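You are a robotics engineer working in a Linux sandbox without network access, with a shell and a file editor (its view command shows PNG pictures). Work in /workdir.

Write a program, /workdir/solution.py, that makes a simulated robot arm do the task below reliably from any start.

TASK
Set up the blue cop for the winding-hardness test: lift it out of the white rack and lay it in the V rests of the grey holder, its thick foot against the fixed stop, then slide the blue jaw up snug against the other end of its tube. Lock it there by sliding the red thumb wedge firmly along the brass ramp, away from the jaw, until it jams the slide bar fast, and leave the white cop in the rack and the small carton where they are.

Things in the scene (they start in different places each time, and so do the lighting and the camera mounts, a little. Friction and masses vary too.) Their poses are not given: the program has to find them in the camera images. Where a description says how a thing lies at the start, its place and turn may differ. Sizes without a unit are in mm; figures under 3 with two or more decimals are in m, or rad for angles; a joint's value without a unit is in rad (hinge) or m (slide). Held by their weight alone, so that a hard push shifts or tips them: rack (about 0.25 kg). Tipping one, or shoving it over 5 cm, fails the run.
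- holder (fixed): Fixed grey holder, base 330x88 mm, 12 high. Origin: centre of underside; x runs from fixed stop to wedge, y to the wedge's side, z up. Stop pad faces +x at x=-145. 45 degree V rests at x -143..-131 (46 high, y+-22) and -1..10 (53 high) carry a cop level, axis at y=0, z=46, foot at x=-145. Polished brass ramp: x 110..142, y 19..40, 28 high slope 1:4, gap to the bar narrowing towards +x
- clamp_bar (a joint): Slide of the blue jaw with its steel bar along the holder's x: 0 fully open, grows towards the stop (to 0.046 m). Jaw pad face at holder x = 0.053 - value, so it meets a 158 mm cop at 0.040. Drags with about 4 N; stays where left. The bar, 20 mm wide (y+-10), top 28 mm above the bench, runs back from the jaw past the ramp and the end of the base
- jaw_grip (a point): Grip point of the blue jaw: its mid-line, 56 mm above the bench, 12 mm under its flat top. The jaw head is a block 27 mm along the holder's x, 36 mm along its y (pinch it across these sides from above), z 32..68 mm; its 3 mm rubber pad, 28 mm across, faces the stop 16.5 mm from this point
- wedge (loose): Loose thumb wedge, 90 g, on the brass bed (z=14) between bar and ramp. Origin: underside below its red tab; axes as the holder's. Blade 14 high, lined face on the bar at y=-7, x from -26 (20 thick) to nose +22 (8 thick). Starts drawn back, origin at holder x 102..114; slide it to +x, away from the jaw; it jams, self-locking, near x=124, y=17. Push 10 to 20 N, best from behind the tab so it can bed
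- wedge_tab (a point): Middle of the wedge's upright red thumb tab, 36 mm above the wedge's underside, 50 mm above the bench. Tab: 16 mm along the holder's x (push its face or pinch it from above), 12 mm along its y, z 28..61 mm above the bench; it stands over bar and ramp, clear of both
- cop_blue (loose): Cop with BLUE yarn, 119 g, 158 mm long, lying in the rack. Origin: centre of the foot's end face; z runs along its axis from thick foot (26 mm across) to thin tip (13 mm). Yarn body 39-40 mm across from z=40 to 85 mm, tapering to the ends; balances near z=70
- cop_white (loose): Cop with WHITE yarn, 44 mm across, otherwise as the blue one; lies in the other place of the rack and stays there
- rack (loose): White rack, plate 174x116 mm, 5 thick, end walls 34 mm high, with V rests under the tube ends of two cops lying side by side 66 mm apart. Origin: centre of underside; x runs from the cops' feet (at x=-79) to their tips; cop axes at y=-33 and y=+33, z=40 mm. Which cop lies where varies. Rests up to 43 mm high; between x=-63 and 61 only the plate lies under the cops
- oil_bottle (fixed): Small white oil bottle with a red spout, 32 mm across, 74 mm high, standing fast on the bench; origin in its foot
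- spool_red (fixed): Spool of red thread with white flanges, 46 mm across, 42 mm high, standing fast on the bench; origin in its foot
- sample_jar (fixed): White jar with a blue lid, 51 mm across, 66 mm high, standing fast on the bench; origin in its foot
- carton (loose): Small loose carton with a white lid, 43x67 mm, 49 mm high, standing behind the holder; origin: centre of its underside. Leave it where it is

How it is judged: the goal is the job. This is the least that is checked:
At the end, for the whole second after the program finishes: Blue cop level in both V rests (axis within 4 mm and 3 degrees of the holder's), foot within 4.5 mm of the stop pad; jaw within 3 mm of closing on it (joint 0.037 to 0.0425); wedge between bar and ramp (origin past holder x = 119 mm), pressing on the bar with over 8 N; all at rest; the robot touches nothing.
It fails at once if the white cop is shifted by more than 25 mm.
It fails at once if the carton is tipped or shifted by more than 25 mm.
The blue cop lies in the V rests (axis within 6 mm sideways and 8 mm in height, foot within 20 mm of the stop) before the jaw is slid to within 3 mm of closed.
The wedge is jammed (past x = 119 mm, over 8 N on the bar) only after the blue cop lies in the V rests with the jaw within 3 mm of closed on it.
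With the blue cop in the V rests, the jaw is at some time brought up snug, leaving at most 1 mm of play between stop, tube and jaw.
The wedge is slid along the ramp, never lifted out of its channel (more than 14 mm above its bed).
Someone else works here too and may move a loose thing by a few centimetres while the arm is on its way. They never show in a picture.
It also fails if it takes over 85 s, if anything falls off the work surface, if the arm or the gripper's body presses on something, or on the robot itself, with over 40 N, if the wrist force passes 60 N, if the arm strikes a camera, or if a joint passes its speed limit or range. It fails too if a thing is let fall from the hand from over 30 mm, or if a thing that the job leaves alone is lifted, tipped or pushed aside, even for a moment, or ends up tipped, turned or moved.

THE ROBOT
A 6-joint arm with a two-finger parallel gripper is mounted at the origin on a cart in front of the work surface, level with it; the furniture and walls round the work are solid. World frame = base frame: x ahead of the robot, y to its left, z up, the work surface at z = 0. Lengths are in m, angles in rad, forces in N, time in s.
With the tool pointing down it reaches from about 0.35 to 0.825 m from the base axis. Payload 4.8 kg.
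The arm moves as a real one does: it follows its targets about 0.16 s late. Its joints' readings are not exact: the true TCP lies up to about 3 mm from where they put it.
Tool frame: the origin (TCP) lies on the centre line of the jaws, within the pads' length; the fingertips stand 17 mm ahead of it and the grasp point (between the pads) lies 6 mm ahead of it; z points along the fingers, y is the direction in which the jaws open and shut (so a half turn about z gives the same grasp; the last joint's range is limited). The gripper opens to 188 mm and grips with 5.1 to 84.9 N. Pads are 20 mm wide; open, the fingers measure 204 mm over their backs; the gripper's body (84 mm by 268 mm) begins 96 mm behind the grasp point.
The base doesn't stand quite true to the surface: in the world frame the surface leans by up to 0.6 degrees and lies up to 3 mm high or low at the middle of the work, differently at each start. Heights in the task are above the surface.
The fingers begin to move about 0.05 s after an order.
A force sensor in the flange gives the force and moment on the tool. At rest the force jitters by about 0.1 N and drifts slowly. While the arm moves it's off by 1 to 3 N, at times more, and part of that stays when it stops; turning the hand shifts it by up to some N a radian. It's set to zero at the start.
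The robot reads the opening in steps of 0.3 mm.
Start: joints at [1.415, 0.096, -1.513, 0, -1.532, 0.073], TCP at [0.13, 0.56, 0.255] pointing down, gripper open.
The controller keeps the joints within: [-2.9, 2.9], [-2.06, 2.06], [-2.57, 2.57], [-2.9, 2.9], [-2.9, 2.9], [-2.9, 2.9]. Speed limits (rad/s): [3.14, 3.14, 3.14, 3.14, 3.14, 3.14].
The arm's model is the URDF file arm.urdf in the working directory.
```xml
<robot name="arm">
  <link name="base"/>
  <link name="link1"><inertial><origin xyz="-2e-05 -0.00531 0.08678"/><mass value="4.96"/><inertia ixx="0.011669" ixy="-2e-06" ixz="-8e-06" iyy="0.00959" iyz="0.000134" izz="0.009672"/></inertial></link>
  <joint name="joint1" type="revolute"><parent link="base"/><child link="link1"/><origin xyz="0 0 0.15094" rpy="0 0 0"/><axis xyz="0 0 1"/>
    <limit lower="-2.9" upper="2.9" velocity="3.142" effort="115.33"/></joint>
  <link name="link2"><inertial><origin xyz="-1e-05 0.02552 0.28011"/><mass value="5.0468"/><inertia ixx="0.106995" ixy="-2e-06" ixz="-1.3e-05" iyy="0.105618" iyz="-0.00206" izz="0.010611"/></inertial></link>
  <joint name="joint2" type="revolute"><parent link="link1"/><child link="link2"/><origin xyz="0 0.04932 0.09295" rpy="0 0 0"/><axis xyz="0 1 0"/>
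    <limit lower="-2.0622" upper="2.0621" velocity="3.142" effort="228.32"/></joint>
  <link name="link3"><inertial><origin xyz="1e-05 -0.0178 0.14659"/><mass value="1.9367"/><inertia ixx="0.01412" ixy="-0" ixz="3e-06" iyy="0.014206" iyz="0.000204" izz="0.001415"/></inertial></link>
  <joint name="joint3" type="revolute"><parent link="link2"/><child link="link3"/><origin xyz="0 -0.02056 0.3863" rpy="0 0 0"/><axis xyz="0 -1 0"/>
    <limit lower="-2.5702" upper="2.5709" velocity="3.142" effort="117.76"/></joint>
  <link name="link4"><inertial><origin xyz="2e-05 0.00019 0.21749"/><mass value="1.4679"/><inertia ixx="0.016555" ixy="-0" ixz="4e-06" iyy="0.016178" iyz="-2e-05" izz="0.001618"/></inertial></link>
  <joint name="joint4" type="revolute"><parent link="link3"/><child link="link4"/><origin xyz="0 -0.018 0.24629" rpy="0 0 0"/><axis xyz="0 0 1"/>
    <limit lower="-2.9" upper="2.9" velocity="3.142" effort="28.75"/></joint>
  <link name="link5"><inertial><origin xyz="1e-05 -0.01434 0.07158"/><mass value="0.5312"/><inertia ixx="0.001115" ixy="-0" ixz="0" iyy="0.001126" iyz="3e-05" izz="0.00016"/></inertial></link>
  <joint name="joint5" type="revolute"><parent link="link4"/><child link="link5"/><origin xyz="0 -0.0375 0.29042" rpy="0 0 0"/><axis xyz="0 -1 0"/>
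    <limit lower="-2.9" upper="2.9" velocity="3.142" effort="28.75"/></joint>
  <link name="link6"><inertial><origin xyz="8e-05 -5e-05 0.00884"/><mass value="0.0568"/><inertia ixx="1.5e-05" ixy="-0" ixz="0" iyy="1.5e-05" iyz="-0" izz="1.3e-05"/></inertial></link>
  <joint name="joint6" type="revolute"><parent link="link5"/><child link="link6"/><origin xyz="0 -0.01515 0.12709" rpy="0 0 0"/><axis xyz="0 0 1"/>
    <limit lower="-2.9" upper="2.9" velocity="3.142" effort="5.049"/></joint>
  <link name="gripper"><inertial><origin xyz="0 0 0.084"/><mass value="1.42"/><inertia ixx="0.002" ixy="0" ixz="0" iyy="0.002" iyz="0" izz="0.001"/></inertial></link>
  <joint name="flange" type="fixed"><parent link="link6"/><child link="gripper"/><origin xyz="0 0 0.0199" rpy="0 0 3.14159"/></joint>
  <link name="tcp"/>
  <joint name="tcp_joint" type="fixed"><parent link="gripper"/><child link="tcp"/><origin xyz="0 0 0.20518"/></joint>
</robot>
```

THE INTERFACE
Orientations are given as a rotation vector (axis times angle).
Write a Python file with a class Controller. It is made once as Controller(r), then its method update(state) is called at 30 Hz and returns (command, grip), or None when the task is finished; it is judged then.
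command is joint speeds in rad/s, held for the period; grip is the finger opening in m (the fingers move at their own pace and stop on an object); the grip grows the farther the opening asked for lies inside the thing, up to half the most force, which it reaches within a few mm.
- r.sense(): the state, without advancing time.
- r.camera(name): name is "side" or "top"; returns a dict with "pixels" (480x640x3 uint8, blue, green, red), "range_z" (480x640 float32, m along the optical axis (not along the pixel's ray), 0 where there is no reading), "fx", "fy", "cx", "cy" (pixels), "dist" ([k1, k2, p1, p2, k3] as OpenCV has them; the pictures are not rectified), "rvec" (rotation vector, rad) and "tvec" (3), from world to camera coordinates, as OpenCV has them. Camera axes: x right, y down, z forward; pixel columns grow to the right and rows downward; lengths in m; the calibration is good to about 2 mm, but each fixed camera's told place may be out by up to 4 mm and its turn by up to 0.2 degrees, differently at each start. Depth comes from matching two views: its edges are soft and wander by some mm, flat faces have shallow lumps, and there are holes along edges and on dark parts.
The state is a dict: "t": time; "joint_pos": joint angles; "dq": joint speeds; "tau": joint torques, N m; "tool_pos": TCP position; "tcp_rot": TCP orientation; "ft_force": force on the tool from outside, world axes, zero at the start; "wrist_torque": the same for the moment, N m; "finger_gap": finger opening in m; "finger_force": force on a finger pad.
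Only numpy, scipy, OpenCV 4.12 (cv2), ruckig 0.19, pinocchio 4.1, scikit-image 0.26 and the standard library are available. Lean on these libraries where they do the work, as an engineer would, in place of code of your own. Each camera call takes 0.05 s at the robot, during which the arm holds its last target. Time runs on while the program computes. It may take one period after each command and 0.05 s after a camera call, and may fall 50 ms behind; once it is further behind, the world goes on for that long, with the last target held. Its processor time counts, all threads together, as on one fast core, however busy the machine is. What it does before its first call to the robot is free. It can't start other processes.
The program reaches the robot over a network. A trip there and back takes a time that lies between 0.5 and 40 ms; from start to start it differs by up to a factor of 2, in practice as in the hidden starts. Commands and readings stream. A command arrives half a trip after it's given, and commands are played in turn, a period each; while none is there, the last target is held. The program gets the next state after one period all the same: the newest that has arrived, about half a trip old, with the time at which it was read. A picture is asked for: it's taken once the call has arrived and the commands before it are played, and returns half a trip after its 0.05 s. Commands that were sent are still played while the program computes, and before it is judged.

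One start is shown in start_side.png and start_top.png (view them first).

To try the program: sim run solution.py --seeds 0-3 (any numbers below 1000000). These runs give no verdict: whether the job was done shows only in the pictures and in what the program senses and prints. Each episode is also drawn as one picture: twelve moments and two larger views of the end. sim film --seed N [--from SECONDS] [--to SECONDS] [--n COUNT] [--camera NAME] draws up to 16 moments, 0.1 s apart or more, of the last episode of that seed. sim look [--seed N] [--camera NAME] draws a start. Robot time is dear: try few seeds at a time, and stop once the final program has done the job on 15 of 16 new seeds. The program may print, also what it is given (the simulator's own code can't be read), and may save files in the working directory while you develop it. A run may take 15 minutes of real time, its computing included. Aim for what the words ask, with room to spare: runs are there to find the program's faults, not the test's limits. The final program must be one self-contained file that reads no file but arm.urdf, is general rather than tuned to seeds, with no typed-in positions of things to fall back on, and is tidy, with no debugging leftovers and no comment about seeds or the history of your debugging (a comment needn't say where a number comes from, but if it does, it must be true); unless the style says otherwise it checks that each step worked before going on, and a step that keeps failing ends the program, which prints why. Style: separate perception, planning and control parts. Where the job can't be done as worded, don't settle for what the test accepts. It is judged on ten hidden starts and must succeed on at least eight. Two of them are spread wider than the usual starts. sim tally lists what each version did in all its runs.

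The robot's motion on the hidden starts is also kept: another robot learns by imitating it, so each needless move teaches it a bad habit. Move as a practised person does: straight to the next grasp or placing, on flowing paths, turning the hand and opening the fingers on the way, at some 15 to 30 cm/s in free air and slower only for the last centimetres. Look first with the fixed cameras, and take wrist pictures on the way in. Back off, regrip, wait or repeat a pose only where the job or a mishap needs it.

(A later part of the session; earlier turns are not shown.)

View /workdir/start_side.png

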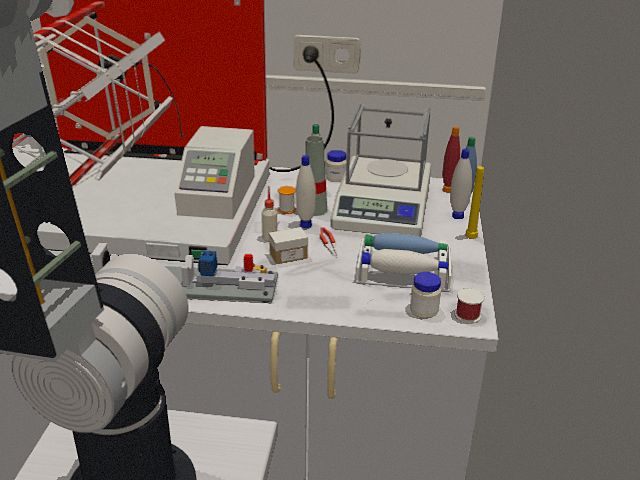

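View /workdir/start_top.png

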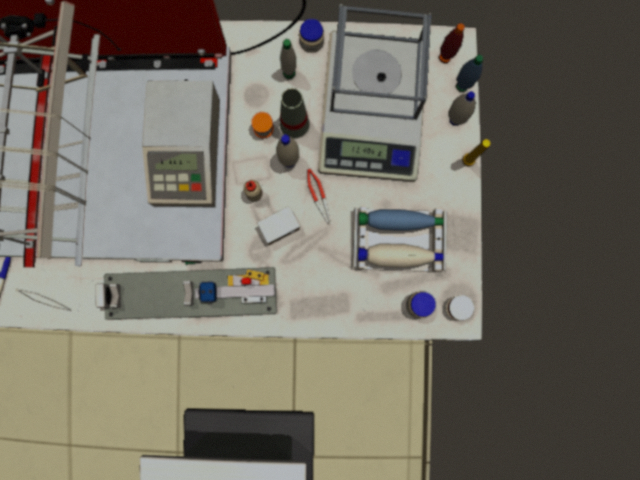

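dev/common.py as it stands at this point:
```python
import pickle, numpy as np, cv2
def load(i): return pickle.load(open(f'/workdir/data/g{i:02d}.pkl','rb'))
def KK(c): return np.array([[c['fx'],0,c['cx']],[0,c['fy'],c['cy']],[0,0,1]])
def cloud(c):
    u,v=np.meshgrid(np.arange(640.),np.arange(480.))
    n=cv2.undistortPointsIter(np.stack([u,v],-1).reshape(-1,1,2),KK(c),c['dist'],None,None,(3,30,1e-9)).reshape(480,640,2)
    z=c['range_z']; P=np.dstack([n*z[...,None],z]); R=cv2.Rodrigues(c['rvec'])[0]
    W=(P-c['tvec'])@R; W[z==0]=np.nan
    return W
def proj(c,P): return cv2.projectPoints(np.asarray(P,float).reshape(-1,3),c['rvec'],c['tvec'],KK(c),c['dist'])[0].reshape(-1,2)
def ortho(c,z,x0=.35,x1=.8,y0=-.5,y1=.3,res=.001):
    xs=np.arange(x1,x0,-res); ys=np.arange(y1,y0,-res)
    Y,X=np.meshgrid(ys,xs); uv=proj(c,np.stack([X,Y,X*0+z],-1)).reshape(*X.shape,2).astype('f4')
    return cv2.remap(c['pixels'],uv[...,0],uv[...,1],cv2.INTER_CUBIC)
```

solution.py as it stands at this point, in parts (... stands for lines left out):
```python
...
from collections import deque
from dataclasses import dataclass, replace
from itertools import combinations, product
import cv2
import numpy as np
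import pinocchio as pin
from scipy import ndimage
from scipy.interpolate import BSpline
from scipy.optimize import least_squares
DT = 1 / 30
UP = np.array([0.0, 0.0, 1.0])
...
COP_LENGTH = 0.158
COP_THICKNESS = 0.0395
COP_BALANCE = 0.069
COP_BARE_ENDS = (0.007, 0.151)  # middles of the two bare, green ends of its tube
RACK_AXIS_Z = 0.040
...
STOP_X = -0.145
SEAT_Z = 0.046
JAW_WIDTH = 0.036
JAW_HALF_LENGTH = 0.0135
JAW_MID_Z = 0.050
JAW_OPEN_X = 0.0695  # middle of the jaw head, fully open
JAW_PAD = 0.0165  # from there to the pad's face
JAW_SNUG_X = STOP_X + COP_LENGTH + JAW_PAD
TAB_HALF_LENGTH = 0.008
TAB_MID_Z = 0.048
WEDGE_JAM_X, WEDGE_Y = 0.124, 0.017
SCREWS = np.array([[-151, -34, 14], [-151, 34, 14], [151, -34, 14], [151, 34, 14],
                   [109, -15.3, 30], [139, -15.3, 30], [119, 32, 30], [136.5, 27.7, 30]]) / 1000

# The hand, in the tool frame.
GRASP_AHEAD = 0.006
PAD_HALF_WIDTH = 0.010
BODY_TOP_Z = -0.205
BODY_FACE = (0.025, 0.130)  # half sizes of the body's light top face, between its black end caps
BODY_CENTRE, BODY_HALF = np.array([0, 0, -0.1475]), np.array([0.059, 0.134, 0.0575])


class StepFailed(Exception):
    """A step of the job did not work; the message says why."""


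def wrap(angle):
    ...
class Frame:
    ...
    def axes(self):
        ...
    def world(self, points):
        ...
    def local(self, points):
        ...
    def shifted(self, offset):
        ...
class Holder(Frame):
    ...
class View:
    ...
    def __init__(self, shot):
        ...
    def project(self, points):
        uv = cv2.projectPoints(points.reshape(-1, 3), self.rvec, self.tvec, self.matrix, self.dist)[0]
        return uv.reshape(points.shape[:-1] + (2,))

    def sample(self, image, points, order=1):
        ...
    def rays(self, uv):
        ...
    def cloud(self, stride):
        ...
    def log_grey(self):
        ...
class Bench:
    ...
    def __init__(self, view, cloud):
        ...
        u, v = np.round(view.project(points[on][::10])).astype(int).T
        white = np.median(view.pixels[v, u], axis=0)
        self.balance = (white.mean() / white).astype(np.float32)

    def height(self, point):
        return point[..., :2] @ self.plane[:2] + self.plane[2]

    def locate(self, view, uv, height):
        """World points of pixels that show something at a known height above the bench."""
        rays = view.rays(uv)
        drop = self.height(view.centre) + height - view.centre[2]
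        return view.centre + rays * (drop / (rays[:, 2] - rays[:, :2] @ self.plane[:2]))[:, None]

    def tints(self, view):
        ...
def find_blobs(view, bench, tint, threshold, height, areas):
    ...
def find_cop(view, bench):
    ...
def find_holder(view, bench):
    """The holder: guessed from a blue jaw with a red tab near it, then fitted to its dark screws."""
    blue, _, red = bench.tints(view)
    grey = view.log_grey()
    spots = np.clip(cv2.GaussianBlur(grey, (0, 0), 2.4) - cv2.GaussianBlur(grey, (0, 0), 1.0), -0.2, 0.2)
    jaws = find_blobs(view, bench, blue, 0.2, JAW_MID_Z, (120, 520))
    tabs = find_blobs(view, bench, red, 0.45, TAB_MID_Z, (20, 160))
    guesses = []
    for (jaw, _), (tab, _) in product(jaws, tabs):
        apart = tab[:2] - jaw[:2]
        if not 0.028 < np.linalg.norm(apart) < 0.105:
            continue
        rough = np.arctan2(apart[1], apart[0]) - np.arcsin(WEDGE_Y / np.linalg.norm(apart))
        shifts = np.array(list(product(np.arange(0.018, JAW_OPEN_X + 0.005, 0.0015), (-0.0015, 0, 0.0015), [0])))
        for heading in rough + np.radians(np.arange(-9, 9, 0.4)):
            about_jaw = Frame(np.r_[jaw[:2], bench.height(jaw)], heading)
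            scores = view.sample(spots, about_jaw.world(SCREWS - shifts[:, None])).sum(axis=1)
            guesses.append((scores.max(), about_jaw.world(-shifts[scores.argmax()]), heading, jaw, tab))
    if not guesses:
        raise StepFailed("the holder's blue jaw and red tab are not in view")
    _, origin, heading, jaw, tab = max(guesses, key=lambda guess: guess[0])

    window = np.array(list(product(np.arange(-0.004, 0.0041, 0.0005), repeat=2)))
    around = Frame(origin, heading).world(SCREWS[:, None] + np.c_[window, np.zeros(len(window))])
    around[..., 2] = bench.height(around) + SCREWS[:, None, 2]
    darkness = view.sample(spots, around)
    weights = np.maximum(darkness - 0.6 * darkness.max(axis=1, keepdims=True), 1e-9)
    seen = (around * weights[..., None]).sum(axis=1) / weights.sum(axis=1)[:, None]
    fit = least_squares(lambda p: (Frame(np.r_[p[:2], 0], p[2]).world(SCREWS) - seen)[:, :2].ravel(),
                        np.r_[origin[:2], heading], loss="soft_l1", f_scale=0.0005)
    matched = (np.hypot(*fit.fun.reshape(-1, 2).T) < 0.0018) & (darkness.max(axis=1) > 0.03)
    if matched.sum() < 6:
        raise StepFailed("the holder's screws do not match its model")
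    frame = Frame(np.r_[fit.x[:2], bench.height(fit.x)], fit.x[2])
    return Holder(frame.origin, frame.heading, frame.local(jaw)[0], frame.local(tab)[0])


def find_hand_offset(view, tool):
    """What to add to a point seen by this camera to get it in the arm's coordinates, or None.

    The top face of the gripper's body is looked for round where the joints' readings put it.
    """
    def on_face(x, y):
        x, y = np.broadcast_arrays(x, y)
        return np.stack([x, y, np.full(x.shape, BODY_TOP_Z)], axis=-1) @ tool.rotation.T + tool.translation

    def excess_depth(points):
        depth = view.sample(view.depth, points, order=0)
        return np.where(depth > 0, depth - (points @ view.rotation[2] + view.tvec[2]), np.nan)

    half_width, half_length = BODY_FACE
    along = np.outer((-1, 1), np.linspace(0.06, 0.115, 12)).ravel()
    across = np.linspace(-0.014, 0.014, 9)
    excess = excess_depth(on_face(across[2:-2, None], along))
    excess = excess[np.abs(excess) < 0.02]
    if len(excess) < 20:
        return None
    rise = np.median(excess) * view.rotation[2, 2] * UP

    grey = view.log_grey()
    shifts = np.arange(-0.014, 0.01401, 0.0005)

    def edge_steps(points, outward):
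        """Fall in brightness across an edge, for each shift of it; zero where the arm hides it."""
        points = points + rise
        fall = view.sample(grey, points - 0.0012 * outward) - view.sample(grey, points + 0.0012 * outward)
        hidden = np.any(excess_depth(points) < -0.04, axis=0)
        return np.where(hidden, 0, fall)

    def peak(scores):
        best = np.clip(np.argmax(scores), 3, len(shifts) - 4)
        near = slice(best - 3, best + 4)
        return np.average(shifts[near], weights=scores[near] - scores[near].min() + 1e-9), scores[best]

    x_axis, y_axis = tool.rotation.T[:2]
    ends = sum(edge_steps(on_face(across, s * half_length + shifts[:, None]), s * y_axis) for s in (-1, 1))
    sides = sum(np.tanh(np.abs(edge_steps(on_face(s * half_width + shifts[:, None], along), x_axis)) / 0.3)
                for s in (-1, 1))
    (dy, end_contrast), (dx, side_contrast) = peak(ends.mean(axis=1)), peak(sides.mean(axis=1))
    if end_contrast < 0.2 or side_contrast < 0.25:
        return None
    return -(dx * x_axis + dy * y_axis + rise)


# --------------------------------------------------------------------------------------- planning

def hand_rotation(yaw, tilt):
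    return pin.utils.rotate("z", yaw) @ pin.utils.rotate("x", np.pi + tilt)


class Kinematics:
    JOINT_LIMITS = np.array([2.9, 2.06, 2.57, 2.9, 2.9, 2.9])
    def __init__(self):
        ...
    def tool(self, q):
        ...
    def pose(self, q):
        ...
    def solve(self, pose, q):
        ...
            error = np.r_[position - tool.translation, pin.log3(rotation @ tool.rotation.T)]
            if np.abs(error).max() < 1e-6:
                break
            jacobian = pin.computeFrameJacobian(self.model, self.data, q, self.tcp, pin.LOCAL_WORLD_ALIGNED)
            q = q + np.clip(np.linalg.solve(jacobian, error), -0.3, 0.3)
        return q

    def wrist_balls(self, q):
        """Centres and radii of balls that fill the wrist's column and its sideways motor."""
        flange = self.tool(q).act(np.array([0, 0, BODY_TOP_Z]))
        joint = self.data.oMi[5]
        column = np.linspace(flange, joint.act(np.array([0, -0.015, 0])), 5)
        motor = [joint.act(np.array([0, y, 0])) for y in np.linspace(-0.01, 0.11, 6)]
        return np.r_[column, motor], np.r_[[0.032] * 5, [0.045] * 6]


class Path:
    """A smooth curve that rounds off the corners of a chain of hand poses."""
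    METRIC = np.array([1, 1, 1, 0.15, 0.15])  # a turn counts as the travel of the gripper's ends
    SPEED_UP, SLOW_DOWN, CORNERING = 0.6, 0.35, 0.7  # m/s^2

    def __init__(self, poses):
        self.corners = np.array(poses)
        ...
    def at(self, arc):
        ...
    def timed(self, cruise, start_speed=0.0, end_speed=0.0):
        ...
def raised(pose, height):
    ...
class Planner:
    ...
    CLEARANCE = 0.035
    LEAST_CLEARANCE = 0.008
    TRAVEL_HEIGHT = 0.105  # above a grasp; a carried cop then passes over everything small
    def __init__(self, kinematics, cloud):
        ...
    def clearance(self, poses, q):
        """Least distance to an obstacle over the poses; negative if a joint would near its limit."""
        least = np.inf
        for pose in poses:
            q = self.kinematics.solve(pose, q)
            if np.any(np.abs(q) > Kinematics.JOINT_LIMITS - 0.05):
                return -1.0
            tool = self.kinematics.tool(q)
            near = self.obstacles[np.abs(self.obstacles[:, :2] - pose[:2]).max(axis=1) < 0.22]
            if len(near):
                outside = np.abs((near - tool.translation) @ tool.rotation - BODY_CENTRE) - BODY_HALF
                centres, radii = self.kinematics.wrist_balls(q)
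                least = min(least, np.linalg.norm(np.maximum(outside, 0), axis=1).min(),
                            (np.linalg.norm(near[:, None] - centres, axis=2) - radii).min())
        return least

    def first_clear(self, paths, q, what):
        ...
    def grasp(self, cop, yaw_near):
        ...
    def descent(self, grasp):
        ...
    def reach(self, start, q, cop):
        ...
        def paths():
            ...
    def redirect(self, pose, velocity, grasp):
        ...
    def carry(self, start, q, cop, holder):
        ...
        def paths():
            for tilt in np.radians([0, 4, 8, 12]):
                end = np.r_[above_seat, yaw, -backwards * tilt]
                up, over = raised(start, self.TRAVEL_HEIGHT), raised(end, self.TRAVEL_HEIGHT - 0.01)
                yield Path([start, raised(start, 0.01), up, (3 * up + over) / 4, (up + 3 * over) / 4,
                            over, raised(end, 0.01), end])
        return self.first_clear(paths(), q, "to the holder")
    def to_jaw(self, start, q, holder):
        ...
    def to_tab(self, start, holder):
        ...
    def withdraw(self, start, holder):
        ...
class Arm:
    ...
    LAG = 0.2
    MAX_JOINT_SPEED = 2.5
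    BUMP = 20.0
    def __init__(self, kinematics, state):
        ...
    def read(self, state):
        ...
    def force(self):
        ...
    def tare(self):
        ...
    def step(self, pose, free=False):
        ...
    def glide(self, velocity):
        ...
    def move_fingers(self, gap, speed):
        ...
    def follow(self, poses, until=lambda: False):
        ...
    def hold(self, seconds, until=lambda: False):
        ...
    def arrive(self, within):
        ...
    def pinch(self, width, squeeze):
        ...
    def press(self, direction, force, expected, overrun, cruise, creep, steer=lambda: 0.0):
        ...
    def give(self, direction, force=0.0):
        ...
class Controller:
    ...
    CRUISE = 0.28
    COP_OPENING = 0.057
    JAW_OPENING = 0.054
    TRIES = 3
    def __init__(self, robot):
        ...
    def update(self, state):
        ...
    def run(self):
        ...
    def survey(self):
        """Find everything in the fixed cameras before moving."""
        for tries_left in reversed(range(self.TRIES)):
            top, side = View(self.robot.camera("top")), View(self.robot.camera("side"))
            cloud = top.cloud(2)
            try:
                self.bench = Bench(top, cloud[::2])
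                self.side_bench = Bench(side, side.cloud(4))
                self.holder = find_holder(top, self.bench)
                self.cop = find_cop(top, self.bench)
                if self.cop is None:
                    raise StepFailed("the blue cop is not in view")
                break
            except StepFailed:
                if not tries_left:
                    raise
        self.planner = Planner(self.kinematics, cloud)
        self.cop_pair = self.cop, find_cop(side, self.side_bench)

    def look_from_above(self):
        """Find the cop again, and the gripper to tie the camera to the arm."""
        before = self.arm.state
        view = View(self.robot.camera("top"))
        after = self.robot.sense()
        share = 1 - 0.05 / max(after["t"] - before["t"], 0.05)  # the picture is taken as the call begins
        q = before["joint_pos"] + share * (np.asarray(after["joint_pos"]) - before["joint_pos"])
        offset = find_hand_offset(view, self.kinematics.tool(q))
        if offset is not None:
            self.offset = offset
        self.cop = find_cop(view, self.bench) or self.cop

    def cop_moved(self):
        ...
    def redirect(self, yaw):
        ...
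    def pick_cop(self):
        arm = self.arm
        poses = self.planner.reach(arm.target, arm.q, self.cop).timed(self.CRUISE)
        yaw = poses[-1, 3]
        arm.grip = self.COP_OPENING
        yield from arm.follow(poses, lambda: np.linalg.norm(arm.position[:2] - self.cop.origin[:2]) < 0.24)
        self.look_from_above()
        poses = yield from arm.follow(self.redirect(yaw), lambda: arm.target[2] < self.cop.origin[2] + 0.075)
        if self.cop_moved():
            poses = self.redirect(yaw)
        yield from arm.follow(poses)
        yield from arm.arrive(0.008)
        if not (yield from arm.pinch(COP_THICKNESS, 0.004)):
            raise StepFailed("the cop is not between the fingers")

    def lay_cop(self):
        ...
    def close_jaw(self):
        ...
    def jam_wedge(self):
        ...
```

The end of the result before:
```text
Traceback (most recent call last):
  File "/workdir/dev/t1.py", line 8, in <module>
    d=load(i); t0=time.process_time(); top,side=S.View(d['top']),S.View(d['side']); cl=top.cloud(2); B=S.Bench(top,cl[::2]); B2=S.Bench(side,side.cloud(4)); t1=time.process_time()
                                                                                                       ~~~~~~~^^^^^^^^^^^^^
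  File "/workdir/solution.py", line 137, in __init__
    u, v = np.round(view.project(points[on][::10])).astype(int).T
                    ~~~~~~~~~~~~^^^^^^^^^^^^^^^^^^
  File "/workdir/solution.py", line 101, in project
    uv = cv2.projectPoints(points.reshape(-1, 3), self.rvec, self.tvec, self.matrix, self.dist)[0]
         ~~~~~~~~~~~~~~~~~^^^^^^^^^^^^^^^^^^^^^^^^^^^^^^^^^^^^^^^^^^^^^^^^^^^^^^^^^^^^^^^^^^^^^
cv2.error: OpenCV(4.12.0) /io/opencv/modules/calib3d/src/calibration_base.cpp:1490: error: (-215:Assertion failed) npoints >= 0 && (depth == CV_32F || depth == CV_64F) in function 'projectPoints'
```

```bash
cd /workdir; python - <<'E'
s=open('solution.py').read()
s=s.replace("""        uv = cv2.projectPoints(points.reshape(-1, 3), self.rvec, self.tvec, self.matrix, self.dist)[0]
""","""        flat = np.ascontiguousarray(points.reshape(-1, 3))
        uv = cv2.projectPoints(flat, self.rvec, self.tvec, self.matrix, self.dist)[0]
""")
open('solution.py','w').write(s)
E
cd dev; python t1.py | sed 's/array//g'
```

```text
Traceback (most recent call last):
  File "/workdir/dev/t1.py", line 14, in <module>
    t6=time.process_time();p2=P.carry(p.poses[-1],q,c,H); t7=time.process_time(); cl2=P.clearance(p2.poses[::4],q); q6=q[5]
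                              ~~~~~~~^^^^^^^^^^^^^^^^^^^
  File "/workdir/solution.py", line 441, in carry
    return self.first_clear(paths(), q, "to the holder")
           ~~~~~~~~~~~~~~~~^^^^^^^^^^^^^^^^^^^^^^^^^^^^^
  File "/workdir/solution.py", line 397, in first_clear
    raise StepFailed(f"no clear way {what}")
solution.StepFailed: no clear way to the holder
```

```bash
cd /workdir/dev; cat > w1.py <<'E'
import sys,time,os; sys.path.insert(0,'/workdir'); os.chdir('/workdir')
from common import *
import solution as S
np.set_printoptions(suppress=True,linewidth=170,precision=3)
K=S.Kinematics()
log,pics=pickle.load(open('data/probe.pkl','rb'))
out=[]
for n,k in((3,'top'),(6,'top'),(5,'side')):
    p=pics[n]; q=p['st']['joint_pos']; c,r=K.wrist_balls(q); v=S.View(p[k]); im=p[k]['pixels'].copy()
    for a,b in zip(c,r):
        u=v.project(a); cv2.circle(im,tuple(np.round(u).astype(int)),int(b*v.matrix[0,0]/np.linalg.norm(a-v.centre)),(0,0,255))
    out.append(im)
cv2.imwrite('pics/a.png',np.hstack(out))
d=load(0);top=S.View(d['top']); cl=top.cloud(2); B=S.Bench(top,cl[::2]);H=S.find_holder(top,B);c=S.find_cop(top,B);P=S.Planner(K,cl); q=d['st']['joint_pos']; p=P.reach(K.pose(q),q,c)
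for x in p.poses[::4]: q=K.solve(x,q)
def fc(paths,q,w):
    for path in paths: print(path.poses[-1],np.array([P.clearance([x],q) for x in path.poses[::12]]))
P.first_clear=fc; P.carry(p.poses[-1],q,c,H); print(H,c)
E
python w1.py
```

View /workdir/pics/a.png

```text
[0.467 0.169 0.059 1.491 0.   ] [0.04  0.04  0.041 0.056 0.077 0.092 0.109 0.098 0.103 0.086 0.094 0.071 0.034 0.012 0.011 0.005 0.005]
[ 0.467  0.169  0.059  1.491 -0.07 ] [0.04  0.04  0.041 0.056 0.077 0.093 0.111 0.101 0.107 0.092 0.103 0.071 0.034 0.012 0.013 0.005 0.005]
[ 0.467  0.169  0.059  1.491 -0.14 ] [0.04  0.04  0.041 0.056 0.078 0.094 0.113 0.104 0.112 0.099 0.112 0.071 0.034 0.012 0.01  0.005 0.005]
[ 0.467  0.169  0.059  1.491 -0.209] [0.04  0.04  0.041 0.056 0.078 0.095 0.115 0.107 0.117 0.106 0.12  0.071 0.034 0.012 0.007 0.005 0.005]
Holder(origin=array([0.462, 0.098, 0.008]), heading=np.float64(-1.6502161892112344), jaw_x=np.float64(0.040900849855306044), tab_x=np.float64(0.11318931468491333)) Frame(origin=array([ 0.633, -0.344,  0.045]), heading=np.float64(-1.4770242229834196))
```

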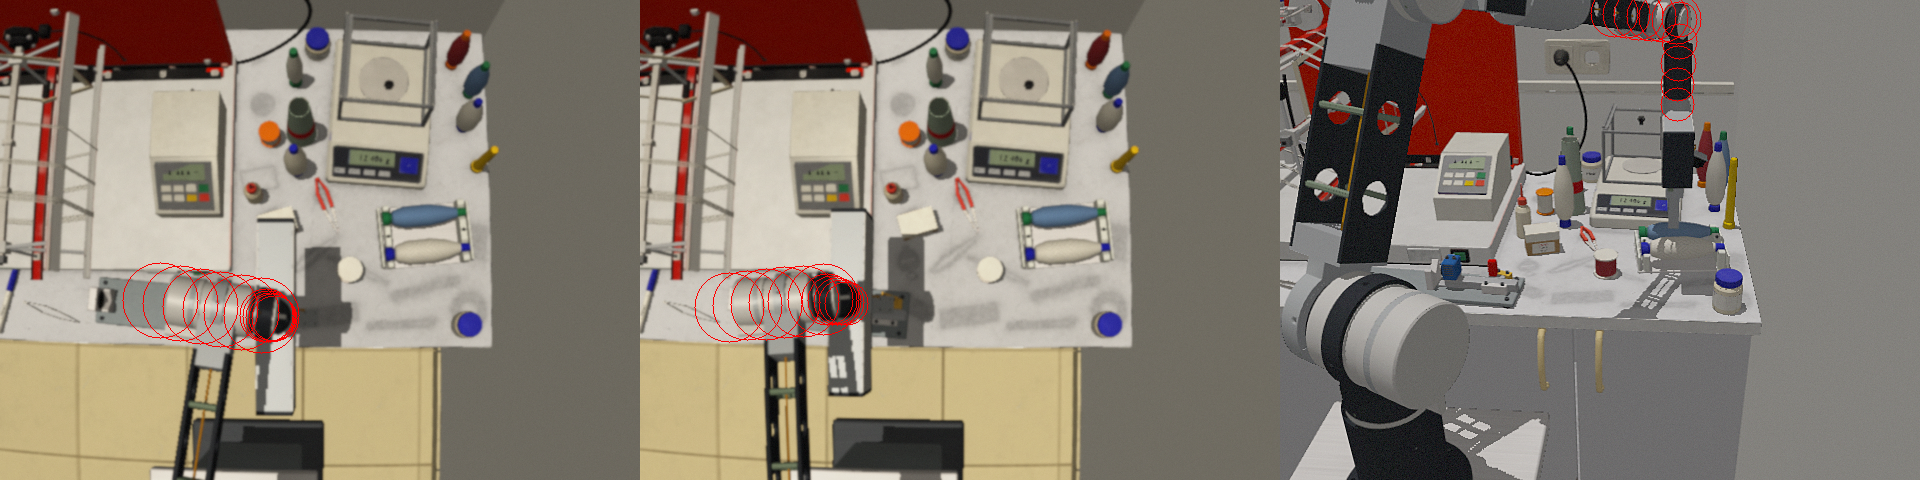

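```bash
cd /workdir; python - <<'E'
s=open('solution.py').read()
s=s.replace("np.array([0.059, 0.134, 0.0575])\n","np.array([0.026, 0.134, 0.0575])\nBRACKET = np.array([-0.040, 0, -0.105])  # middle of the camera bracket on the body's side\n")
a=s.index("    def wrist_balls"); b=s.index("class Path")
s=s[:a]+'''    def wrist_balls(self, q):
        """Centres and radii of balls that fill the wrist's column, its motor and the camera bracket."""
        tool, joint = self.tool(q), self.data.oMi[5]
        column = np.linspace(tool.act(BODY_TOP_Z * UP), joint.act(np.array([0, -0.015, 0])), 6)
        motor = [joint.act(np.array([0, y, 0])) for y in np.linspace(-0.005, 0.075, 5)]
        return np.r_[column, motor, [tool.act(BRACKET)]], np.r_[[0.028] * 6, [0.037] * 5, 0.028]


'''+s[b:]
s=s.replace("""                up, over = raised(start, self.TRAVEL_HEIGHT), raised(end, self.TRAVEL_HEIGHT - 0.01)
                yield Path([start, raised(start, 0.01), up, (3 * up + over) / 4, (up + 3 * over) / 4,
                            over, raised(end, 0.01), end])
""","""                up, over = raised(start, self.TRAVEL_HEIGHT), raised(end, 0.056)
                glide = raised(over, 0.025) + np.r_[0.11 * holder.axes[:, 0], 0, 0]
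                yield Path([start, raised(start, 0.01), up, (up + glide) / 2, glide,
                            (glide + 3 * over) / 4, over, raised(end, 0.012), end])
""")
open('solution.py','w').write(s)
E
cd dev; python t1.py | sed 's/array//g'
```

```text
0 H [-0.   0.3] -0.03 rep [-0.  0.] jaw 28.6 tab 113.2 z 5.4 -0.6 cop -85 [ 0. -0.] side (([-11.2,   2. ]), 0) clr [40.  37.5 37.5] tilt 0 q6 -2.10 ms [27 34  7 19 13]
1 H [0.3 4.3] -0.02 rep [ 0. -0.] jaw 22.1 tab 110.6 z -4.7 -0.1 cop -93 [-0. -0.] side (([-2. ,  6.2]), 0) clr [51.9 46.5 44.9] tilt 0 q6 -1.91 ms [28 39 11 25 13]
2 H [0.2 0.4] 0.04 rep [ 0. -0.] jaw 11.6 tab 107.1 z 2.0 -1.2 cop -82 [-0.  0.] side (([ 3.4, -7.9]), 0) clr [135.9  56.8  50.9] tilt 0 q6 -2.20 ms [26 38 10 21 13]
3 H [0.1 1.5] -0.21 rep [-0.  0.] jaw 4.1 tab 107.5 z -3.8 -4.1 cop -81 [0. 0.] side (([1.2, 2.8]), 0) clr [112.2  44.8  44.8] tilt 0 q6 -2.21 ms [26 38 10 17 11]
4 H [0.1 0.7] -0.06 rep [-0. -0.] jaw 21.3 tab 106.6 z 5.9 -0.6 cop -92 [0. 0.] side (([ 5.9, -2. ]), 0) clr [71.6 45.8 43.9] tilt -4 q6 -2.04 ms [25 38 10 28 23]
5 H [-0.1  0.3] 0.06 rep [0. 0.] jaw 2.7 tab 106.5 z 4.0 -0.9 cop -87 [-0. -0.] side (([ 2. , -0.5]), 0) clr [61.  43.9 42.3] tilt 0 q6 -2.09 ms [25 39 10 26 16]
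6 H [0.4 0.7] -0.11 rep [-0.  0.] jaw 34.8 tab 109.8 z 6.6 8.1 cop -86 [-0.  -0.1] side (([-5.5,  1.8]), 0) clr [68.5 45.  43.1] tilt 0 q6 -2.04 ms [19 24  7 16 10]
7 H [-0.  -0.1] -0.09 rep [ 0. -0.] jaw 10.7 tab 112.7 z 1.3 0.9 cop -81 [0. 0.] side (([-1.2,  2.6]), -1) clr [77.8 50.  48.5] tilt 0 q6 -2.23 ms [26 39 10 24 15]
8 H [0.5 0.7] 0.00 rep [-0.1 -0. ] jaw 30.5 tab 107.0 z 0.1 1.6 cop -105 [-0.  0.] side (([-0.2, -3.5]), 1) clr [64.8 48.9 47.4] tilt 0 q6 -1.70 ms [26 38 10 24 15]
9 H [-0.  -0.4] 0.00 rep [-0.  0.] jaw 30.1 tab 107.7 z 4.5 3.7 cop -93 [-0.1 -0. ] side (([-6.2,  3.8]), 0) clr [68.2 43.2 42.7] tilt 0 q6 -1.90 ms [23 34  9 21 12]
10 H [1.1 1. ] -0.06 rep [-0. -0.] jaw 25.3 tab 112.9 z 1.1 -9.3 cop -115 [-0. -0.] side (([2.8, 6.5]), -1) clr [68.5 41.4 39.8] tilt 0 q6 -1.55 ms [22 34  9 22 15]
11 H [0.9 2.9] -0.10 rep [-0.1  0. ] jaw 7.0 tab 112.6 z -6.6 -0.6 cop -82 [-0.  0.] side (([10.3,  4.8]), 0) clr [93.7 51.3 49.9] tilt 0 q6 -2.21 ms [27 40 10 24 15]
12 H [0.  0.8] -0.08 rep [0. 0.] jaw 12.6 tab 104.5 z 6.2 0.0 cop -80 [-0.1  0. ] side (([1. , 1.8]), 1) clr [53.9 53.4 51.8] tilt 0 q6 -2.18 ms [21 30  8 22 14]
13 H [-0.2  0.5] 0.12 rep [0. 0.] jaw 22.5 tab 108.5 z 6.9 -3.5 cop -87 [0. 0.] side (([ 6.2, -4.1]), 1) clr [59.3 43.7 42. ] tilt 0 q6 -2.04 ms [23 33 10 21 12]
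14 H [0.2 1.3] -0.10 rep [ 0. -0.] jaw 3.5 tab 113.7 z -3.1 -0.5 cop -121 [0.  0.1] side (([-6.2,  1.6]), -1) clr [43.5 42.4 42.4] tilt 0 q6 -1.51 ms [27 39 10 17 12]
15 H [0.2 0.8] 0.09 rep [0. 0.] jaw 20.0 tab 103.7 z -3.8 -6.8 cop -66 [-0. -0.] side (([-2.1, -2.2]), 1) clr [40.  39.3 42.9] tilt 0 q6 -2.30 ms [21 30  6 31  8]
16 H [0.2 0.8] 0.05 rep [-0. -0.] jaw 22.3 tab 102.1 z 5.1 4.4 cop -96 [-0.  0.] side (([3.7, 1.9]), 1) clr [78.3 49.3 47.9] tilt 0 q6 -1.90 ms [21 33  9 20 10]
17 H [nan nan] 6.61 rep [-0.  0.] jaw 7.8 tab 107.0 z -4.0 4.7 cop -93 [ 0.1 -0. ] side (([-6.7, -1.9]), 0) clr [44.8 45.7 64.8] tilt 0 q6 -1.94 ms [17 23  7 16  9]
18 H [-0.  1.] 0.12 rep [-0. -0.] jaw 34.0 tab 109.6 z 0.9 8.7 cop -52 [ 0.1 -0. ] side (([-14.6,  -2.2]), 0) clr [43.3 36.7 36.7] tilt 0 q6 -2.56 ms [23 37 10 20  8]
19 H [0.5 1.8] -0.00 rep [0. 0.] jaw 11.1 tab 110.9 z -11.3 -0.3 cop -88 [-0.  0.] side (([-1.6, -1.3]), 0) clr [78.3 44.  42.3] tilt 0 q6 -2.07 ms [19 24  6 16 11]
20 H [-1.4 -0.2] 0.22 rep [ 0. -0.] jaw 13.1 tab 104.1 z 2.9 6.2 cop -92 [ 0.  -0.1] side (([-2.3,  5. ]), 0) clr [58.1 44.2 42.4] tilt 0 q6 -1.96 ms [18 25  8 19 10]
21 H [ 0.1 -0.5] 0.06 rep [-0.  0.] jaw 22.2 tab 113.6 z 11.4 -4.7 cop -61 [-0.  0.] side (([-6.9, -5.2]), 0) clr [34.1 34.  50.2] tilt 0 q6 -2.35 ms [18 25  7 91 27]
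22 H [0.3 0.3] -0.06 rep [-0. -0.] jaw 16.2 tab 114.2 z 5.0 -5.9 cop -81 [-0.  0.] side (([8.4, 0.1]), 0) clr [86.6 56.6 55.2] tilt 0 q6 -2.21 ms [26 41 10 26 17]
23 H [-0.1  0. ] 0.05 rep [ 0. -0.] jaw 24.7 tab 111.4 z 9.3 2.4 cop -93 [ 0. -0.] side (([-3.4,  2.6]), 2) clr [66.1 41.7 40. ] tilt 0 q6 -1.88 ms [17 25  7 14  8]
[-2.2  1.7 -4.7] 0.0050882779999996686
[-2.8  1.3 -4.6] 0.0037319819999996895
[ 6.4  0.8 -4.1] 0.003686171000000016
[ 0.3 -0.7 -6. ] 0.0037478329999993676
[ 0.1 -0.7 -6.2] 0.003711335999999399
[-2.9  1.8 -5. ] 0.0037339249999996937
[-2.9  1.1 -4.6] 0.003655209999999798
```

```bash
cd /workdir/dev; cat > t2.py <<'E'
import sys,time,os; sys.path.insert(0,'/workdir'); os.chdir('/workdir')
from common import *
import solution as S
from scipy.optimize import least_squares
np.set_printoptions(suppress=True,linewidth=170,precision=1)
K=S.Kinematics()
cap={}
def ls(f,x,**k):
    r=least_squares(f,x,**k); cap['r']=r; return r
S.least_squares=ls
Z=[];R=[]
for i in range(24):
    d=load(i); top=S.View(d['top']); cl=top.cloud(2); B=S.Bench(top,cl[::2]); H=S.find_holder(top,B)
    seen=H.world(S.SCREWS); seen[:,:2]-=cap['r'].fun.reshape(-1,2); uv=top.project(seen)
    f=least_squares(lambda p:(top.project(S.Frame(p[:3],p[3]).world(S.SCREWS))-uv).ravel(),np.r_[H.origin,H.heading],loss='soft_l1',f_scale=.2,x_scale=.001)
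    Z.append((H.origin[2]*1e3,f.x[2]*1e3)); R.append(f.fun.reshape(-1,2)*1.88)
    print(i,'depth z %.1f screws z %.1f'%Z[-1],'res',np.hypot(*R[-1].T),'lean',np.degrees(B.plane[:2]).round(2).tolist())
Z=np.array(Z);print(Z.mean(0),Z.std(0),np.corrcoef(Z.T)[0,1]); print(np.mean(R,0).round(2).tolist())
log,pics=pickle.load(open('data/probe.pkl','rb'))
for p in pics[1:]:
    v=S.View(p['top']); T=K.tool(p['st']['joint_pos']); g=v.log_grey(); o=[]
    for s in(-1,1):
        y=np.arange(.12,.145,.0001); P=np.array([[[x,s*yy,-.205] for x in np.linspace(-.014,.014,15)] for yy in y])@T.rotation.T+T.translation
        pr=v.sample(g,P,3).mean(1); k=np.argmin(pr); o.append((s*y[k]*1e3,s*y[np.argmin(np.gradient(pr)[:k+1])]*1e3,pr[k]))
    print(T.translation*1e3,np.array(o).ravel(),np.mean(o,0))
E
python t2.py
```

```text
0 depth z 8.0 screws z 5.1 res [0.3 0.1 0.2 0.1 0.3 0.3 0.2 0.6] lean [0.1, 0.38]
1 depth z -2.8 screws z 0.7 res [0.4 0.4 0.  0.7 0.2 0.1 0.3 0.4] lean [0.12, 0.46]
2 depth z 2.7 screws z -0.4 res [0.3 0.3 0.1 0.4 0.4 0.9 0.6 0.5] lean [-0.39, 0.15]
3 depth z -2.9 screws z -3.7 res [0.1 0.  0.2 1.  0.3 0.2 0.2 0.5] lean [0.29, 0.15]
4 depth z 5.7 screws z -0.8 res [0.1 0.1 0.4 0.2 0.1 0.2 0.2 0.4] lean [-0.21, -0.09]
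5 depth z 7.1 screws z -2.8 res [0.4 0.3 0.3 0.2 0.4 0.9 0.6 0.4] lean [-0.1, 0.46]
6 depth z 7.3 screws z 5.4 res [0.4 0.3 0.1 0.2 1.1 0.5 0.2 0.3] lean [-0.17, 0.06]
7 depth z 4.3 screws z 1.8 res [0.2 0.2 0.2 0.5 0.2 0.2 0.3 0.4] lean [0.36, 0.53]
8 depth z 1.5 screws z -0.9 res [0.2 0.2 0.1 0.2 0.5 0.5 0.1 0.4] lean [-0.21, 0.15]
9 depth z 7.8 screws z 3.8 res [0.5 0.4 0.3 0.6 0.8 0.3 0.3 0.6] lean [-0.26, 0.44]
10 depth z 1.1 screws z -0.9 res [0.5 0.5 0.1 0.4 1.5 0.4 0.3 1. ] lean [-0.24, -0.11]
11 depth z -7.9 screws z -6.3 res [0.6 0.2 0.9 0.3 0.7 0.9 0.2 0.5] lean [0.22, -0.19]
12 depth z 4.1 screws z -2.4 res [0.1 0.2 0.2 0.4 0.4 0.5 0.1 0.5] lean [0.67, -0.05]
13 depth z 5.3 screws z 0.4 res [0.1 0.2 0.4 0.5 0.9 0.4 0.7 0.4] lean [0.18, -0.26]
14 depth z -0.9 screws z 2.4 res [0.1 0.2 0.1 0.6 0.2 0.4 0.2 0.3] lean [-0.12, 0.24]
15 depth z -1.4 screws z -2.4 res [0.3 0.3 0.3 0.3 0.4 0.2 0.6 0.3] lean [-0.05, 0.53]
16 depth z 3.6 screws z -0.6 res [0.4 0.4 0.2 0.3 0.6 0.3 0.3 0.2] lean [0.02, -0.23]
17 depth z -3.2 screws z 0.9 res [0.8 0.4 0.2 0.8 1.2 0.6 0.2 0.1] lean [0.31, 0.43]
18 depth z 1.8 screws z -4.9 res [0.5 0.9 0.6 0.5 0.9 0.4 0.4 0.4] lean [0.65, 0.35]
19 depth z -9.0 screws z -3.0 res [0.5 0.3 0.6 0.7 0.6 0.2 0.4 0.8] lean [0.16, 0.42]
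20 depth z -0.5 screws z 2.0 res [1.5 0.4 0.1 0.4 0.7 1.  0.6 0.6] lean [0.46, -0.48]
21 depth z 11.9 screws z 5.3 res [0.5 0.4 0.1 0.5 0.1 0.9 0.3 0.3] lean [-0.28, -0.04]
22 depth z 4.7 screws z -0.2 res [0.2 0.2 0.1 0.1 0.2 0.5 0.  0.3] lean [-0.26, -0.11]
23 depth z 7.1 screws z 0.2 res [0.1 0.1 0.7 0.2 2.2 1.  0.3 0.4] lean [0.33, -0.3]
[ 2.3 -0.1] [5. 3.] 0.5985722573307758
[[0.08, -0.01], [-0.07, 0.01], [-0.04, -0.07], [0.03, 0.37], [-0.1, 0.17], [0.17, -0.02], [-0.18, -0.06], [0.1, -0.31]]
[329.7 137.8 221.2] [-144.9 -120.2    5.   134.7  132.7    4.2] [-5.1  6.3  4.6]
[366.5  52.7 202.3] [-128.9 -126.8    4.   134.3  132.4    4.3] [2.7 2.8 4.2]
[ 438.5 -100.9  180.3] [-139.  -137.3    4.   133.8  132.     4.3] [-2.6 -2.7  4.1]
[ 597.6 -342.1  140.5] [-133.6 -127.7    3.7  133.2  131.6    4.2] [-0.2  2.   4. ]
[ 598.5 -340.3  100.5] [-133.7 -127.9    3.8  133.2  131.6    4.3] [-0.2  1.9  4. ]
[458.6  -1.4 140.3] [-128.4 -126.6    4.1  134.6  132.7    4.3] [3.1 3.1 4.2]
[458.7  -1.4 140.4] [-133.6 -128.8    4.   132.5  130.8    4.4] [-0.6  1.   4.2]
```

```bash
cd /workdir; python - <<'E'
s=open('solution.py').read()
a=s.index("    window = np.array(list(product"); b=s.index("# --------------------------------------------------------------------------------------- planning")
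s=s[:a]+'''    window = np.array(list(product(*[np.arange(-0.004, 0.0041, 0.0005)] * 2, [0])))
    around = Frame(origin, heading).world(SCREWS[:, None] + window)
    darkness = view.sample(spots, around)
    weights = np.maximum(darkness - 0.6 * darkness.max(axis=1, keepdims=True), 1e-9)
    seen = view.project((around * weights[..., None]).sum(axis=1) / weights.sum(axis=1)[:, None])
    fit = least_squares(lambda p: (view.project(Frame(p[:3], p[3]).world(SCREWS)) - seen).ravel(),
                        np.r_[origin, heading], loss="soft_l1", f_scale=0.2, x_scale=0.001)
    matched = (np.hypot(*fit.fun.reshape(-1, 2).T) < 1.0) & (darkness.max(axis=1) > 0.03)
    if matched.sum() < 6:
        raise StepFailed("the holder's screws do not match its model")
    frame = Frame(fit.x[:3], fit.x[3])
    bench.pass_through(frame.origin)  # the screws' spacing gives the distance better than the depth map
    jaw, tab = (frame.local(bench.locate(view, view.project(point), height))[0]
                for point, height in ((jaw, JAW_MID_Z), (tab, TAB_MID_Z)))
    return Holder(frame.origin, frame.heading, jaw[0], tab[0])


def find_hand(view, tool):
    """How far to the side of a given tool pose the camera sees the gripper, or None if it does not.

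    The edges of the top face of the gripper's body are searched for across and along it.
    """
    def on_face(x, y):
        x, y = np.broadcast_arrays(x, y)
        return np.stack([x, y, np.full(x.shape, BODY_TOP_Z)], axis=-1) @ tool.rotation.T + tool.translation

    def unhidden(points):
        depth = view.sample(view.depth, points, order=0)
        return ~np.any((depth > 0) & (depth < points @ view.rotation[2] + view.tvec[2] - 0.04), axis=0)

    def peak(scores, best):
        near = slice(max(best - 4, 0), best + 5)
        return np.average(shifts[near], weights=(scores[near] - scores[near].min()) ** 2 + 1e-9)

    grey = view.log_grey()
    x_axis, y_axis = tool.rotation.T[:2]
    half_width, half_length = BODY_FACE
    shifts = np.arange(-0.014, 0.01401, 0.0005)

    # An end is a fall in brightness to a black cap, with nothing as dark just inside it.
    caps, falls = np.zeros(len(shifts)), np.zeros(len(shifts))
    for side in (-1, 1):
        edge = on_face(np.linspace(-0.014, 0.014, 9), side * half_length + shifts[:, None])
        outward = np.array([0.002, 0.0012, -0.0012, -0.003, -0.006, -0.009, -0.012])[:, None, None, None]
        levels = view.sample(grey, edge + side * outward * y_axis)
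        shown = unhidden(edge)
        cap_level = levels[0][:, shown].min(initial=np.inf)
        inside = np.minimum(levels[3:].min(axis=0), cap_level + 1.2)
        caps += np.mean(np.maximum(inside - levels[0], 0) * shown, axis=1)
        falls += np.mean((levels[2] - levels[1]) * shown, axis=1)

    sides = np.zeros(len(shifts))
    for side in (-1, 1):
        edge = on_face(side * half_width + shifts[:, None], np.outer((-1, 1), np.linspace(0.05, 0.12, 12)).ravel())
        step = view.sample(grey, edge + 0.0012 * x_axis) - view.sample(grey, edge - 0.0012 * x_axis)
        sides += np.mean(np.tanh(np.abs(step) / 0.3) * unhidden(edge), axis=1)

    if caps.max() < 0.2 or sides.max() < 0.25:
        return None
    return peak(sides, sides.argmax()) * x_axis + peak(falls, caps.argmax()) * y_axis


'''+s[b:]
s=s.replace("BODY_FACE = (0.025, 0.130)","BODY_FACE = (0.025, 0.1295)")
s=s.replace('''    def locate(self, view, uv, height):''','''    def pass_through(self, point):
        self.plane[2] += point[2] - self.height(point)

    def locate(self, view, uv, height):''')
s=s.replace('''        self.planner = Planner(self.kinematics, cloud)
''','''        self.offset[2] = -self.bench.height((self.holder.origin + self.cop.origin) / 2)
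        self.planner = Planner(self.kinematics, cloud + self.offset)
''')
s=s.replace('''        offset = find_hand_offset(view, self.kinematics.tool(q))
        if offset is not None:
            self.offset = offset
''','''        tool = self.kinematics.tool(q)
        aside = find_hand(view, pin.SE3(tool.rotation, tool.translation - self.offset))
        if aside is not None:
            self.offset = self.offset - aside
''')
s=s.replace("self.planner.reach(arm.target, arm.q, self.cop)","self.planner.reach(arm.target, arm.q, self.cop.shifted(self.offset))")
open('solution.py','w').write(s)
E
cd dev; sed -i 's/find_hand_offset/find_hand/' t1.py; python t1.py | sed 's/array//g' | tail -12
cat > mk.py <<'E'
# builds dev/run.py = solution + logging wrapper
import sys
src=open('/workdir/solution.py').read()
src+='''

import pickle, os, time
_Base=Controller
class _R:
    def __init__(s,r,o): s.r=r; s.o=o
    def sense(s): return s.r.sense()
    def camera(s,n):
        c=s.r.camera(n); s.o.pics.append((n,s.o.arm.state,c,s.r.sense())); return c
class Controller(_Base):
    AFTER=%s
    def __init__(s,r):
        super().__init__(_R(r,s)); s.pics=[]; s.log=[]; s.notes={}; s.post=None
    def phase(s):
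        g=s.job; n=[]
        while g is not None and hasattr(g,'gi_code'): n.append(g.gi_code.co_name); g=g.gi_yieldfrom
        return '/'.join(n[1:])
    def after(s):
        a=s.arm
        e=a.target.copy(); e[:3]=(.40,-.30,.2)
        if s.AFTER:
            for c in a.follow(Path([a.target,raised(a.target,.05),e]).timed(.35)): yield c
            yield from a.hold(.2)
            s.robot.camera('top'); s.robot.camera('side')
    def update(s,st):
        if s.post is None:
            out=super().update(st); a=s.arm
            s.log.append(dict(t=st['t'],ph=s.phase(),pos=a.position,tgt=a.target,F=a.force,raw=st['ft_force'],M=st['wrist_torque'],gap=a.gap,grip=a.grip,ff=st['finger_force'],trim=a.trim,q=st['joint_pos']))
            if out is not None: return out
            print('t',round(st['t'],2),'offset',(s.offset*1e3).round(1)); s.post=s.after()
        s.arm.read(st); c=next(s.post,None)
        if c is not None: return c,s.arm.grip
        n=len([f for f in os.listdir('/workdir/data') if f.startswith('r')])
        fr=lambda f:dict(vars(f))
        pickle.dump(dict(log=s.log,pics=s.pics,offset=s.offset,holder=fr(s.holder),cop=fr(s.cop)),open(f'/workdir/data/r{n:03d}.pkl','wb')); print('saved',n)
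''' % (sys.argv[1] if len(sys.argv)>1 else 'True')
open('/workdir/dev/run.py','w').write(src)
E
python mk.py; cd ..; sim run dev/run.py --seeds 2-2
```

```text
19 H [0.2 1.1] -0.00 rep [0.1 0. ] jaw 10.9 tab 110.8 z -4.1 -0.3 cop -88 [ 0. -0.] side (([-0.8, -2.2]), 0) clr [78.5 49.3 47.4] tilt 0 q6 -2.07 ms [18 25  7 16 10]
20 H [-1.6 -0.3] 0.27 rep [ 0. -0.] jaw 13.2 tab 104.0 z 5.3 6.2 cop -92 [-0. -0.] side (([-2.1,  4.8]), 0) clr [58.1 45.7 43.8] tilt 0 q6 -1.96 ms [18 26  7 17 10]
21 H [0.2 0. ] 0.04 rep [-0.   0.1] jaw 22.4 tab 113.7 z 4.0 -4.7 cop -61 [0.1 0. ] side (([-7.6, -5. ]), 0) clr [32.8 32.6 45.2] tilt 0 q6 -2.35 ms [ 23  37   9 125  27]
22 H [0.3 0.7] -0.06 rep [-0.   0.1] jaw 16.3 tab 114.2 z -1.4 -5.9 cop -81 [ 0.1 -0.1] side (([8.1, 0.7]), 0) clr [86.6 53.9 52.7] tilt 0 q6 -2.21 ms [18 25  6 18 12]
23 H [0.2 0.6] 0.06 rep [0.1 0.1] jaw 24.9 tab 111.6 z 0.1 2.4 cop -93 [ 0.2 -0.2] side (([-4.2,  3.2]), 2) clr [65.9 37.  35.6] tilt 0 q6 -1.88 ms [19 25  7 17  7]
[ 3.  -0.3  0. ] 0.005699875000000354
[ 2.7 -0.4 -0. ] 0.004480821999999662
[ 2.3 -0.5 -0. ] 0.004480963999999865
[ 1.6 -0.4 -0. ] 0.004605644999999825
[ 1.5 -0.3 -0. ] 0.004503750999999667
[ 3.1 -1.1 -0. ] 0.004427617000000161
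[ 3.  -0.4 -0. ] 0.004530656000000022
seed 2: stopped at 13.02 s: the program stopped with an error, or used up its computing time (13.02 s, 0.05 s of it while the program computed)
  peaks (forces smoothed over 0.04 s; joint_speed as a share of its limit): {'wrist_N': 14.7, 'joint_speed': 0.24}
  printed:
    Traceback (most recent call last):
      File "/workdir/dev/run.py", line 747, in update
        s.arm.read(st); c=next(s.post,None)
                          ~~~~^^^^^^^^^^^^^
      File "/workdir/dev/run.py", line 738, in after
        for c in a.follow(Path([a.target,raised(a.target,.05),e]).timed(.35)): yield c
                 ~~~~~~~~^^^^^^^^^^^^^^^^^^^^^^^^^^^^^^^^^^^^^^^^^^^^^^^^^^^^
      File "/workdir/dev/run.py", line 527, in follow
        raise StepFailed("the hand bumped into something")
    program.StepFailed: the hand bumped into something
    Stopped: the hand bumped into something.
    t 13.03 offset [-2.  -0.2 -1.2]
seed 2 drawn, picture: /workdir/pics/film_27_2.png
1 run
```

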